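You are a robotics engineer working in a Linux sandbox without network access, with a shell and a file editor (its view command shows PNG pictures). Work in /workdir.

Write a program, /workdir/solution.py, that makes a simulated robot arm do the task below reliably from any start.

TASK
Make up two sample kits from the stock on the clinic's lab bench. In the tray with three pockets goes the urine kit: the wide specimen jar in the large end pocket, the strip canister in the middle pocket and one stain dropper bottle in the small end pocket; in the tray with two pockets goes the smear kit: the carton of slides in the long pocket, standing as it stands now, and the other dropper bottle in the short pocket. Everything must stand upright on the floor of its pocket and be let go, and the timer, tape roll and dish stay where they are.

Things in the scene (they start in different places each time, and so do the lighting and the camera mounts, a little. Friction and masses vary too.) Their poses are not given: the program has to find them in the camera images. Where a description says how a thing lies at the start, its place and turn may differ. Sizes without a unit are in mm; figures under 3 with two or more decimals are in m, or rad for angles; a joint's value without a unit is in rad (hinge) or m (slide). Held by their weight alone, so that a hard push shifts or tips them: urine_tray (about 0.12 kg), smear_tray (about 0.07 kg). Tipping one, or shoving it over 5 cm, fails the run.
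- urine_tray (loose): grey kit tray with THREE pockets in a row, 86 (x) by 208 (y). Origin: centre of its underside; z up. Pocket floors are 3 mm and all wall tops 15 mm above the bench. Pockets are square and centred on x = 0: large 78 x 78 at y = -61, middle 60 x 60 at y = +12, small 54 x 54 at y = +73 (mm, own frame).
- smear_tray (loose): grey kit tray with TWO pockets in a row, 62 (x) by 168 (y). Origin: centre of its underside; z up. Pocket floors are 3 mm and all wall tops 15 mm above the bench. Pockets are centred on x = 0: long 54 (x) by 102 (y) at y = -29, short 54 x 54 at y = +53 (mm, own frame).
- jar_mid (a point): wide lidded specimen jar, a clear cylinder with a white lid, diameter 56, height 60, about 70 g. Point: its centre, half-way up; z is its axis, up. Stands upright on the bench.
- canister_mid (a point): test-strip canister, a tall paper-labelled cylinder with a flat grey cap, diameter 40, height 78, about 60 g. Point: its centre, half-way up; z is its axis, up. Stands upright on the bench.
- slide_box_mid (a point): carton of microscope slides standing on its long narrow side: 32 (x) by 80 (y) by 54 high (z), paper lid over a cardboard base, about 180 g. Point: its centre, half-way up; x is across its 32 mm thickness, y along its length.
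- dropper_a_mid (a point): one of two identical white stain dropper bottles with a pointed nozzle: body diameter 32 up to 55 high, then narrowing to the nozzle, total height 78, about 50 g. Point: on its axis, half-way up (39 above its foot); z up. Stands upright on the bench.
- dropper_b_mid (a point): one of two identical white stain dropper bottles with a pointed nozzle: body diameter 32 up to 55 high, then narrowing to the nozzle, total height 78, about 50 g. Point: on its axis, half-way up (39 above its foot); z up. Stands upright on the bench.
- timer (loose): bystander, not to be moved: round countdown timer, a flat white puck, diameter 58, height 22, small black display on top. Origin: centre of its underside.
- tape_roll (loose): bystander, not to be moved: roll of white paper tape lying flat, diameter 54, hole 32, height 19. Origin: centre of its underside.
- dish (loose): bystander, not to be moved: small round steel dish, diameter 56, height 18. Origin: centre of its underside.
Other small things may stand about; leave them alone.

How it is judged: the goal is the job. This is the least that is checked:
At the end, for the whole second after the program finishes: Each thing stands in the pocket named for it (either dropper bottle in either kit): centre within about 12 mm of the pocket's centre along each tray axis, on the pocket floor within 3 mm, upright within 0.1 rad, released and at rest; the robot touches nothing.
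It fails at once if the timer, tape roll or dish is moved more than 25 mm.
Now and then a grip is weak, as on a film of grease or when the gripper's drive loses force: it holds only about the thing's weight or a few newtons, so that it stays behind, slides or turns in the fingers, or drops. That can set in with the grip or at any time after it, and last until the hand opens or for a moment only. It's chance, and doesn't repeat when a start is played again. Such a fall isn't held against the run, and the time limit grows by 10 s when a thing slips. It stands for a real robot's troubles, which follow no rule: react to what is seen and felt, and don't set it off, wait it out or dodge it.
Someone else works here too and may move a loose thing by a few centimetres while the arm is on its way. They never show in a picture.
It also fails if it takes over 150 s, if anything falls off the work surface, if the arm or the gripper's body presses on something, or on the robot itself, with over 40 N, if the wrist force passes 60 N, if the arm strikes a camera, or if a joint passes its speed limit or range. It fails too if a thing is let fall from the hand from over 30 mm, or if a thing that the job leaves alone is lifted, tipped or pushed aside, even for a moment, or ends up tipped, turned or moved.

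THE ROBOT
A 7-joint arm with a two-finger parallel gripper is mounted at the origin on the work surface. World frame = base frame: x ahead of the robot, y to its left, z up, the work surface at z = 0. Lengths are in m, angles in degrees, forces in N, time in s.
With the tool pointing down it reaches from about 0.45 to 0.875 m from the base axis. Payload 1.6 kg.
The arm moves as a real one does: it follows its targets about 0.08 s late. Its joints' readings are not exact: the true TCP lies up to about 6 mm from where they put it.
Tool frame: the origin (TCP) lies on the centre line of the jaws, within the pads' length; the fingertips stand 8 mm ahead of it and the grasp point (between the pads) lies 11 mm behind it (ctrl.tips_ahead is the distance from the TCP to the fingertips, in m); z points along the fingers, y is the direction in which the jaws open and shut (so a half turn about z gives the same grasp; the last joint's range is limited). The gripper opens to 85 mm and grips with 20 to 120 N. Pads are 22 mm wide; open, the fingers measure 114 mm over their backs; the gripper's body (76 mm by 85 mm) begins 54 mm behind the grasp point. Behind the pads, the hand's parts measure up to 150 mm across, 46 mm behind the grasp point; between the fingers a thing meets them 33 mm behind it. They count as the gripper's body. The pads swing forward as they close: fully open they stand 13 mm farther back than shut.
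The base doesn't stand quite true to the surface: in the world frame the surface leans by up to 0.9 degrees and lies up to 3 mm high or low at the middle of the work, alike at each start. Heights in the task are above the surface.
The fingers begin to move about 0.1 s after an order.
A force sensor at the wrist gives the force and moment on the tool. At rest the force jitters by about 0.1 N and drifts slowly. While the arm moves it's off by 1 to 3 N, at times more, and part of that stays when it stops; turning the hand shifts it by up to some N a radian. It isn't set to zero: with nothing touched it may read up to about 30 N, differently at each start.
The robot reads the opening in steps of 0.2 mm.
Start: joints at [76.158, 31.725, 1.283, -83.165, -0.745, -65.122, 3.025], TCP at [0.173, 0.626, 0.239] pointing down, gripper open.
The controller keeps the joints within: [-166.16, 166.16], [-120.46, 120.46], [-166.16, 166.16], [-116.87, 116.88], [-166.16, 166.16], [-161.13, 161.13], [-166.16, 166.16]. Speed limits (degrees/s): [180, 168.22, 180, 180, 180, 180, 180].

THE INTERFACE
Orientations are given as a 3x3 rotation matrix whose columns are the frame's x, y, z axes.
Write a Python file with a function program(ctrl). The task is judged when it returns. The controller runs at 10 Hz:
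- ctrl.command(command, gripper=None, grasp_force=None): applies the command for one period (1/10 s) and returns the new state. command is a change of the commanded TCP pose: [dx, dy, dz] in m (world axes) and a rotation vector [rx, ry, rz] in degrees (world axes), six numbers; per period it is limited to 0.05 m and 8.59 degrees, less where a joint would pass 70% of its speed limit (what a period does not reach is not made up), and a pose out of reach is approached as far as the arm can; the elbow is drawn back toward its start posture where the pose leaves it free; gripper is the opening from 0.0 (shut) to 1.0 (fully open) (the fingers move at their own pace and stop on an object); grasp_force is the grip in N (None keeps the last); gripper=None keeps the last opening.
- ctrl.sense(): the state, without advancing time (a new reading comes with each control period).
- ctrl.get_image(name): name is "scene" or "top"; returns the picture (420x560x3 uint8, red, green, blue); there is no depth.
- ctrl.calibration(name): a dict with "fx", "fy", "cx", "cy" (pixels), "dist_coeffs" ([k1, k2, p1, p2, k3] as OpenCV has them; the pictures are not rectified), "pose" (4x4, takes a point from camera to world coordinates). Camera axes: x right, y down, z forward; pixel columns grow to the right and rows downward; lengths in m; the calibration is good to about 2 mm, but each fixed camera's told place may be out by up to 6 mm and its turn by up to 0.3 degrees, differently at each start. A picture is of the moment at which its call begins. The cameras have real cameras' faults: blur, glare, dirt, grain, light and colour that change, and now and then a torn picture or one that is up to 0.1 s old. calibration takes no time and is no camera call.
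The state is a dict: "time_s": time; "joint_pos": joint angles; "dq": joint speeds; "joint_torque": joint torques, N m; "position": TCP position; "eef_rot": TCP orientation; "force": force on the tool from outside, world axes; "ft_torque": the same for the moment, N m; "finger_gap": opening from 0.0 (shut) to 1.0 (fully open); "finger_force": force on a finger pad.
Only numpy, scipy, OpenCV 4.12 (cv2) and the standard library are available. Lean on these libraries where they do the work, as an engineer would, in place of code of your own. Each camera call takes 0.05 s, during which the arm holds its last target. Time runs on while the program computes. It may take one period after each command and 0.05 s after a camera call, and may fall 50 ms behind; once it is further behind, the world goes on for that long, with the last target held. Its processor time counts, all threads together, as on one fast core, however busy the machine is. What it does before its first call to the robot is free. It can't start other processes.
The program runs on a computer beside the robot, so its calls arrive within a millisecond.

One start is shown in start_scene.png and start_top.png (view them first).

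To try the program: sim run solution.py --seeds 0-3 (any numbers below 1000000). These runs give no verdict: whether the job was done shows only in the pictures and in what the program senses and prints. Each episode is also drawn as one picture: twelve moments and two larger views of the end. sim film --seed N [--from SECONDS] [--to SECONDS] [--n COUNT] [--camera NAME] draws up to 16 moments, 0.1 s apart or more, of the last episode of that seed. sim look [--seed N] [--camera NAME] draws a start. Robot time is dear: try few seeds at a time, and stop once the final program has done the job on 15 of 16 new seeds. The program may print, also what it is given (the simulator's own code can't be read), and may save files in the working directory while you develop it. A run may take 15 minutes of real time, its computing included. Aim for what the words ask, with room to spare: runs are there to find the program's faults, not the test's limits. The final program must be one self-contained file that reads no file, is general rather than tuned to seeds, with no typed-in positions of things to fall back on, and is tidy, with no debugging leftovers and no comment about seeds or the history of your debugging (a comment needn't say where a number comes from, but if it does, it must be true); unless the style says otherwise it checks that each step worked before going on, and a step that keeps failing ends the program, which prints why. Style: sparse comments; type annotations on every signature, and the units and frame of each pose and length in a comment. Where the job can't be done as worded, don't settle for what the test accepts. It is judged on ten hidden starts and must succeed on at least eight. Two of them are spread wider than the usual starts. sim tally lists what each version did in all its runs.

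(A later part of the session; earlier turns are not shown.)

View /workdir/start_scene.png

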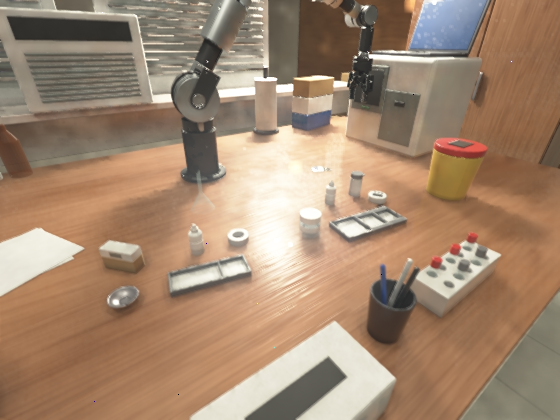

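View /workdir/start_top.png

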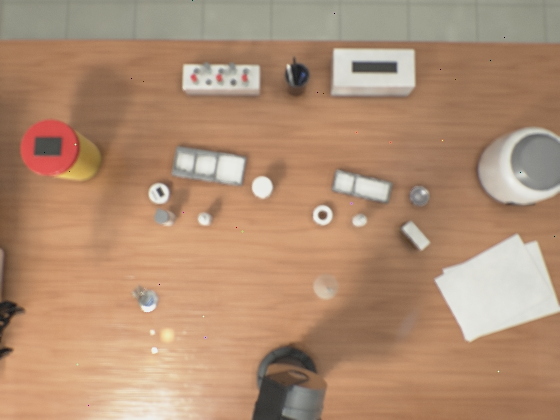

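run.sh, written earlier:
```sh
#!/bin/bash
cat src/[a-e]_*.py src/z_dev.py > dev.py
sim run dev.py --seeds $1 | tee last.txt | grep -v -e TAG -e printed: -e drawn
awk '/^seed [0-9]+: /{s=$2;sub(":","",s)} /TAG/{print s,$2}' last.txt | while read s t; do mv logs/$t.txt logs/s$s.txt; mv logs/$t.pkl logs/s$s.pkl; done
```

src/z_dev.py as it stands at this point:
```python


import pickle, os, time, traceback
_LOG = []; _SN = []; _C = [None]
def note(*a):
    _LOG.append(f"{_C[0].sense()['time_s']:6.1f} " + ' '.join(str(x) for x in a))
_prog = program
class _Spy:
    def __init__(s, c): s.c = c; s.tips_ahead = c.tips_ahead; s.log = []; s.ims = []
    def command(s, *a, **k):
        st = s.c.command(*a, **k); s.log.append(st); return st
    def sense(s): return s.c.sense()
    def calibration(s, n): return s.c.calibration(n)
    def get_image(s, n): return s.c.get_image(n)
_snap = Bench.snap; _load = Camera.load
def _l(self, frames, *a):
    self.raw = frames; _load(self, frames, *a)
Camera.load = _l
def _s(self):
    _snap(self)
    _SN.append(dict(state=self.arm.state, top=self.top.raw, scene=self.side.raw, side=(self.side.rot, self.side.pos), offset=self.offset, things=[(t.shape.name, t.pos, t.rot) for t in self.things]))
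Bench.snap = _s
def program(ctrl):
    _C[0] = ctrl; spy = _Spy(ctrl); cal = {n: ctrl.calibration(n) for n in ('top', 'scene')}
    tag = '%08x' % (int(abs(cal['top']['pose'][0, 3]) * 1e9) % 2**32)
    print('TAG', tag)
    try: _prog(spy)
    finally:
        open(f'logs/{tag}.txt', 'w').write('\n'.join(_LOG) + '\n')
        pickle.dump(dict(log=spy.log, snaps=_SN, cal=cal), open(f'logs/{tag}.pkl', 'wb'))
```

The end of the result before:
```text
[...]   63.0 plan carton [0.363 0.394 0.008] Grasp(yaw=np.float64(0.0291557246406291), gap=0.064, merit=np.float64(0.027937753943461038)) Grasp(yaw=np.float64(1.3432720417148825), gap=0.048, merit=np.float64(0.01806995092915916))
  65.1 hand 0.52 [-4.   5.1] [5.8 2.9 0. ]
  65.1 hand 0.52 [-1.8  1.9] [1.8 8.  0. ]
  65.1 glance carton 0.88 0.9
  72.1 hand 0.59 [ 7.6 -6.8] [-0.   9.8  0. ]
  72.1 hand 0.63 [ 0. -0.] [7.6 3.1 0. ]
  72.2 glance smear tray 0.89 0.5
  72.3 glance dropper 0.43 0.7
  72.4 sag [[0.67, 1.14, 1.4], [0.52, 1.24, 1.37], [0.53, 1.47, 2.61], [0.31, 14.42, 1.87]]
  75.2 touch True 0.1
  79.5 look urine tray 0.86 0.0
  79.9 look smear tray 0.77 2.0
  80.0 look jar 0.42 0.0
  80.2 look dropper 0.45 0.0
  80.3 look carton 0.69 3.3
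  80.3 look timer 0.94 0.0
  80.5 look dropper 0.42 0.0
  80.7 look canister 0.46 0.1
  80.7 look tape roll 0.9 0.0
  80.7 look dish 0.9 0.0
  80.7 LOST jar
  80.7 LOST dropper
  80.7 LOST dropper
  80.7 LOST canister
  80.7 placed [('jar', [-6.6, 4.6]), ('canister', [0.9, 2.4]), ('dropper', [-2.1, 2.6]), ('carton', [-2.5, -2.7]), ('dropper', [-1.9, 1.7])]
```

```bash
cd /workdir; ulimit -f; ls -la logs; ls -t pics | head -3; sim film --seed 2 --from 40 --to 46 --n 12
```

```text
unlimited
total 65552
drwxr-xr-x 2 agent agent     4096 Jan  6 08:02 .
drwxr-xr-x 6 agent agent     4096 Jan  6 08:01 ..
-rw-r--r-- 1 agent agent 67108864 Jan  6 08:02 s2.pkl
-rw-r--r-- 1 agent agent     5518 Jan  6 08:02 s2.txt
film_33_2.png
film_32_2.png
film_31_2.png
picture: /workdir/pics/part_0_2.png
```

View /workdir/pics/film_33_2.png

View /workdir/pics/part_0_2.png

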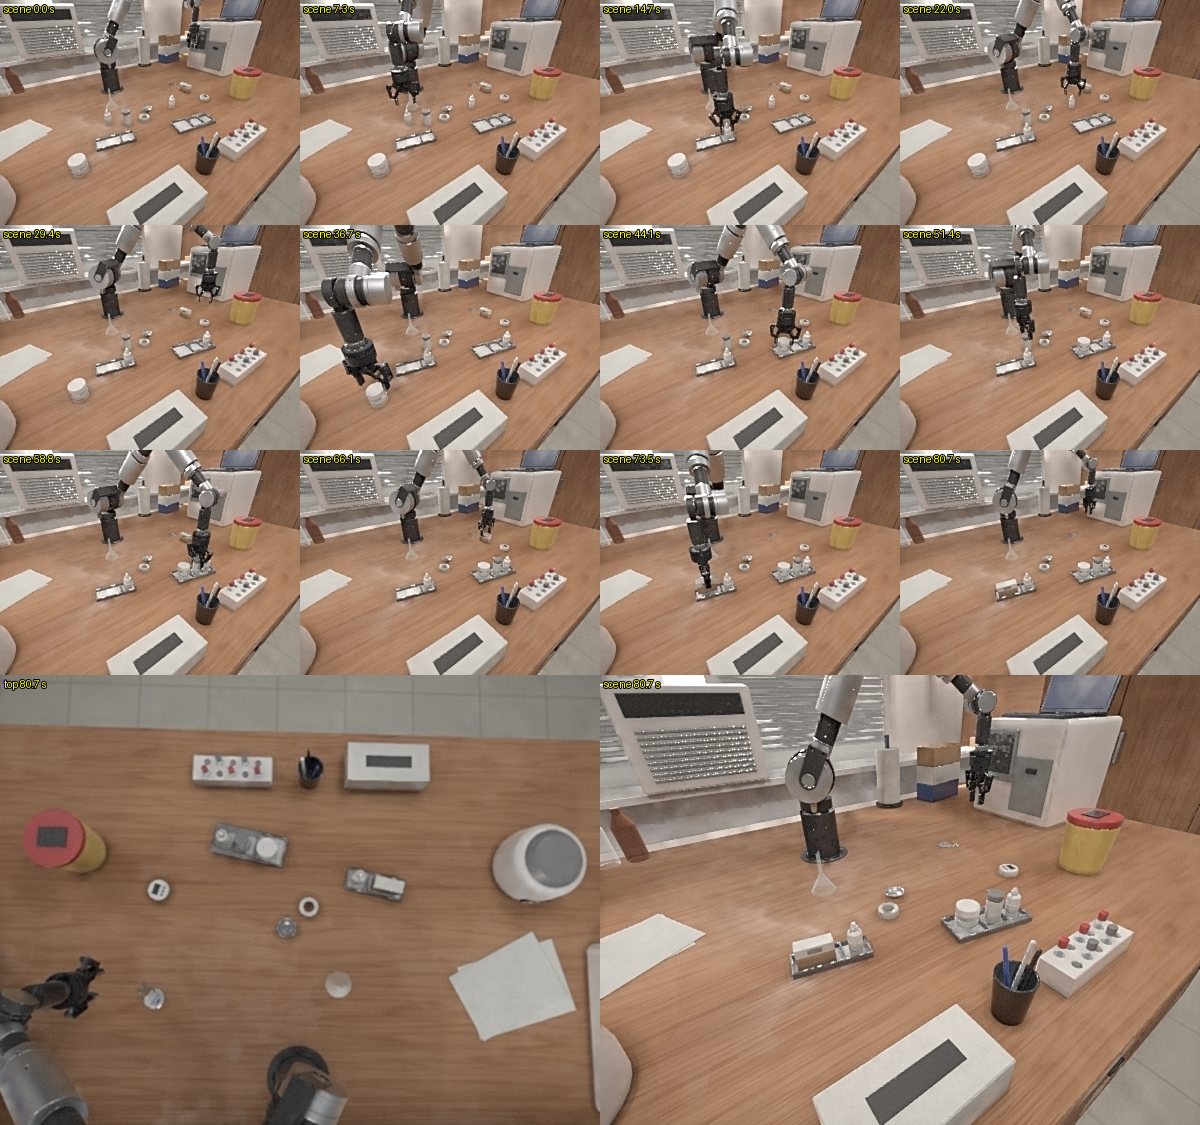

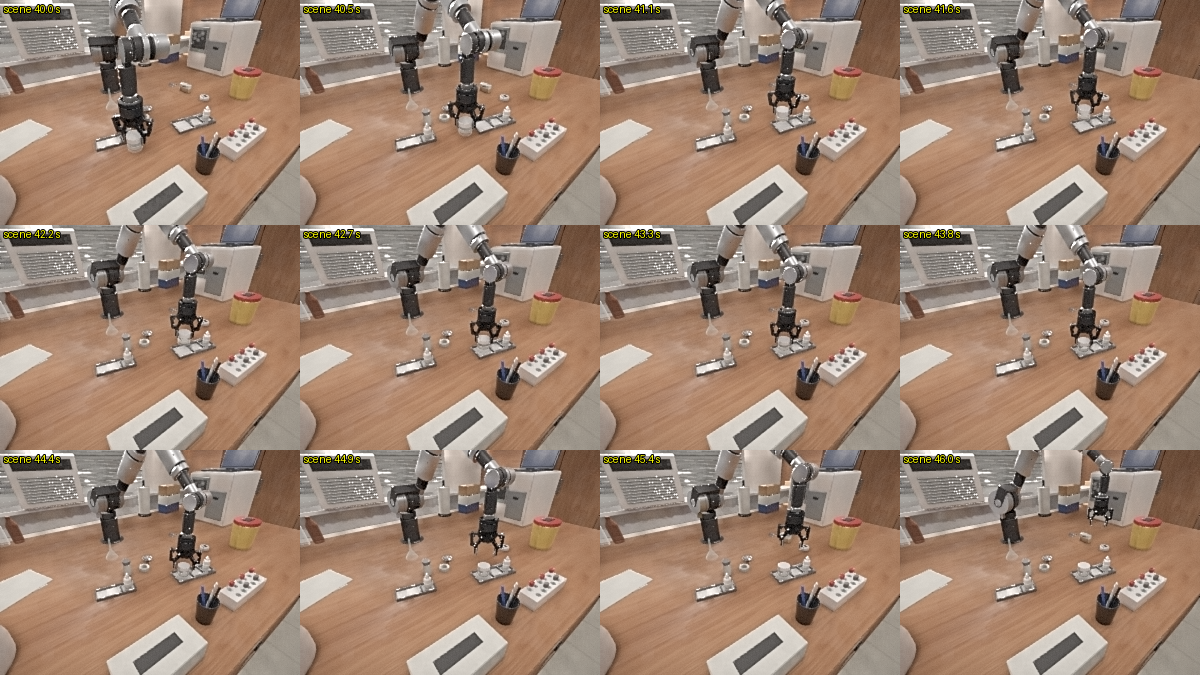

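```bash
cd /workdir; sed -i 's/self.raw = frames;/a_, b_, c_ = frames; self.raw = np.maximum(np.minimum(a_, b_), np.minimum(np.maximum(a_, b_), c_));/' src/z_dev.py; ./run.sh 2-7; grep -H -e touch -e placed logs/s[2-7].txt | cut -c1-220
```

```text
seed 2: ran (82.24 s, 8.34 s of it while the program computed)
  peaks (forces smoothed over 0.04 s; joint_speed as a share of its limit): {'wrist_N': 19.23, 'joint_speed': 0.42}; upsets: ['jar was moved 19 mm at 33.7 s']
    Both kits are made up.
seed 3: ran (81.07 s, 9.07 s of it while the program computed)
  peaks (forces smoothed over 0.04 s; joint_speed as a share of its limit): {'wrist_N': 18.9, 'joint_speed': 0.45}; upsets: ['jar was moved 25 mm at 30.9 s']
    Both kits are made up.
seed 4: ran (84.48 s, 9.97 s of it while the program computed)
  peaks (forces smoothed over 0.04 s; joint_speed as a share of its limit): {'wrist_N': 15.84, 'joint_speed': 0.63}
    Both kits are made up.
seed 5: ran (84.13 s, 12.63 s of it while the program computed)
  peaks (forces smoothed over 0.04 s; joint_speed as a share of its limit): {'wrist_N': 20.73, 'joint_speed': 0.39}
    Both kits are made up.
seed 6: ran (80.43 s, 10.93 s of it while the program computed)
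  peaks (forces smoothed over 0.04 s; joint_speed as a share of its limit): {'wrist_N': 19.95, 'joint_speed': 0.4}
    Both kits are made up.
seed 7: ran (82.17 s, 10.97 s of it while the program computed)
  peaks (forces smoothed over 0.04 s; joint_speed as a share of its limit): {'wrist_N': 17.13, 'joint_speed': 0.24}
    Both kits are made up.
6 run
logs/s2.txt:  14.5 touch True 1.2
logs/s2.txt:  18.8 placed [('dropper', [-2.0, 1.7])]
logs/s2.txt:  27.4 touch True 1.3
logs/s2.txt:  30.9 placed [('dropper', [-1.8, 2.7]), ('dropper', [-2.5, 1.7])]
logs/s2.txt:  44.1 touch True -0.1
logs/s2.txt:  47.9 placed [('jar', [-1.4, 0.7]), ('dropper', [-1.9, 2.4]), ('dropper', [-2.1, 1.6])]
logs/s2.txt:  59.3 touch True 1.1
logs/s2.txt:  63.3 placed [('jar', [-1.5, 0.8]), ('canister', [0.7, 1.7]), ('dropper', [-1.9, 2.7]), ('dropper', [-2.1, 1.5])]
logs/s2.txt:  75.3 touch True 0.2
logs/s2.txt:  80.9 placed [('jar', [-1.4, 0.8]), ('canister', [0.8, 1.5]), ('dropper', [-2.2, 2.7]), ('carton', [-2.0, -2.0]), ('dropper', [-2.4, 1.5])]
logs/s3.txt:  11.8 touch True 0.7
logs/s3.txt:  14.9 placed [('dropper', [-3.9, 2.1])]
logs/s3.txt:  24.4 touch True 1.1
logs/s3.txt:  28.8 placed [('canister', [3.0, 1.4]), ('dropper', [-3.9, 2.1])]
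logs/s3.txt:  42.0 touch True 0.9
logs/s3.txt:  47.2 placed [('jar', [1.2, 3.3]), ('canister', [3.4, 1.2]), ('dropper', [-3.9, 2.1])]
logs/s3.txt:  60.6 touch True 0.6
logs/s3.txt:  65.3 placed [('jar', [1.2, 3.5]), ('canister', [3.6, 1.4]), ('dropper', [-1.1, 3.2]), ('dropper', [-3.9, 2.1])]
logs/s3.txt:  75.7 touch True -0.1
logs/s3.txt:  79.8 placed [('jar', [1.3, 3.5]), ('canister', [3.6, 1.3]), ('dropper', [-1.5, 3.5]), ('carton', [2.1, -4.4]), ('dropper', [-3.5, 1.8])]
logs/s4.txt:  12.8 touch True 0.5
logs/s4.txt:  16.4 placed [('dropper', [-1.2, 0.0])]
logs/s4.txt:  28.4 touch True 0.3
logs/s4.txt:  33.0 placed [('dropper', [-1.2, -0.0]), ('dropper', [-0.5, 2.1])]
logs/s4.txt:  44.8 touch True 2.8
logs/s4.txt:  49.2 placed [('jar', [-1.7, 1.4]), ('dropper', [-1.2, -0.0]), ('dropper', [-0.6, 2.2])]
logs/s4.txt:  60.2 touch True 0.2
logs/s4.txt:  65.0 placed [('jar', [-1.6, 1.3]), ('canister', [-0.2, 3.2]), ('dropper', [-0.9, -0.3]), ('dropper', [-0.6, 2.2])]
logs/s4.txt:  76.7 touch True 1.1
logs/s4.txt:  83.2 placed [('jar', [-1.7, 1.3]), ('canister', [0.1, 3.0]), ('dropper', [-0.9, -0.3]), ('carton', [-3.5, -0.4]), ('dropper', [-0.9, 2.0])]
logs/s5.txt:  12.5 touch True 0.3
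logs/s5.txt:  15.7 placed [('dropper', [-0.6, -2.1])]
logs/s5.txt:  25.3 touch True 0.9
logs/s5.txt:  29.8 placed [('canister', [0.0, -0.0]), ('dropper', [-0.8, -2.2])]
logs/s5.txt:  41.2 touch True 0.7
logs/s5.txt:  46.5 placed [('jar', [0.2, -0.4]), ('canister', [0.1, -0.4]), ('dropper', [-0.8, -2.2])]
logs/s5.txt:  58.5 touch True 1.2
logs/s5.txt:  63.7 placed [('jar', [0.1, -0.5]), ('canister', [0.3, -0.5]), ('dropper', [0.4, -0.1]), ('dropper', [-0.8, -2.2])]
logs/s5.txt:  77.7 touch True 0.5
logs/s5.txt:  82.8 placed [('jar', [0.1, -0.5]), ('canister', [0.3, -0.5]), ('dropper', [0.4, -0.1]), ('carton', [-1.7, -3.5]), ('dropper', [-0.8, -2.5])]
logs/s6.txt:  12.2 touch True 0.6
logs/s6.txt:  15.9 placed [('jar', [0.1, -0.1])]
logs/s6.txt:  25.6 touch False -3.3
logs/s6.txt:  30.1 placed [('jar', [-0.3, -0.0]), ('dropper', [0.0, 0.1])]
logs/s6.txt:  39.7 touch True 0.4
logs/s6.txt:  43.5 placed [('jar', [-0.3, -0.0]), ('canister', [0.7, -1.8]), ('dropper', [0.3, 0.4])]
logs/s6.txt:  56.2 touch True 1.2
logs/s6.txt:  60.4 placed [('jar', [-0.3, 0.3]), ('canister', [0.9, -1.5]), ('dropper', [0.2, 0.3]), ('dropper', [0.3, 0.4])]
logs/s6.txt:  73.0 touch True 0.7
logs/s6.txt:  79.1 placed [('jar', [-0.3, 0.3]), ('canister', [0.9, -1.5]), ('dropper', [0.2, 0.3]), ('carton', [-2.0, -7.7]), ('dropper', [0.5, 0.9])]
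logs/s7.txt:  13.8 touch True 0.9
logs/s7.txt:  18.8 placed [('jar', [0.7, 0.1])]
logs/s7.txt:  30.6 touch True 0.7
logs/s7.txt:  35.1 placed [('jar', [0.4, 0.2]), ('dropper', [-2.2, 1.6])]
logs/s7.txt:  44.1 touch True 0.3
logs/s7.txt:  47.8 placed [('jar', [0.4, 0.2]), ('dropper', [-2.2, 1.5]), ('dropper', [-0.2, 3.0])]
logs/s7.txt:  57.2 touch True 0.2
logs/s7.txt:  62.2 placed [('jar', [0.4, 0.2]), ('dropper', [-2.2, 1.5]), ('carton', [-3.2, 2.1]), ('dropper', [0.3, 2.8])]
logs/s7.txt:  74.9 touch True 0.3
logs/s7.txt:  80.9 placed [('jar', [0.4, 0.2]), ('canister', [3.7, -0.1]), ('dropper', [-2.2, 1.5]), ('carton', [-3.4, 2.2]), ('dropper', [0.1, 3.1])]
```

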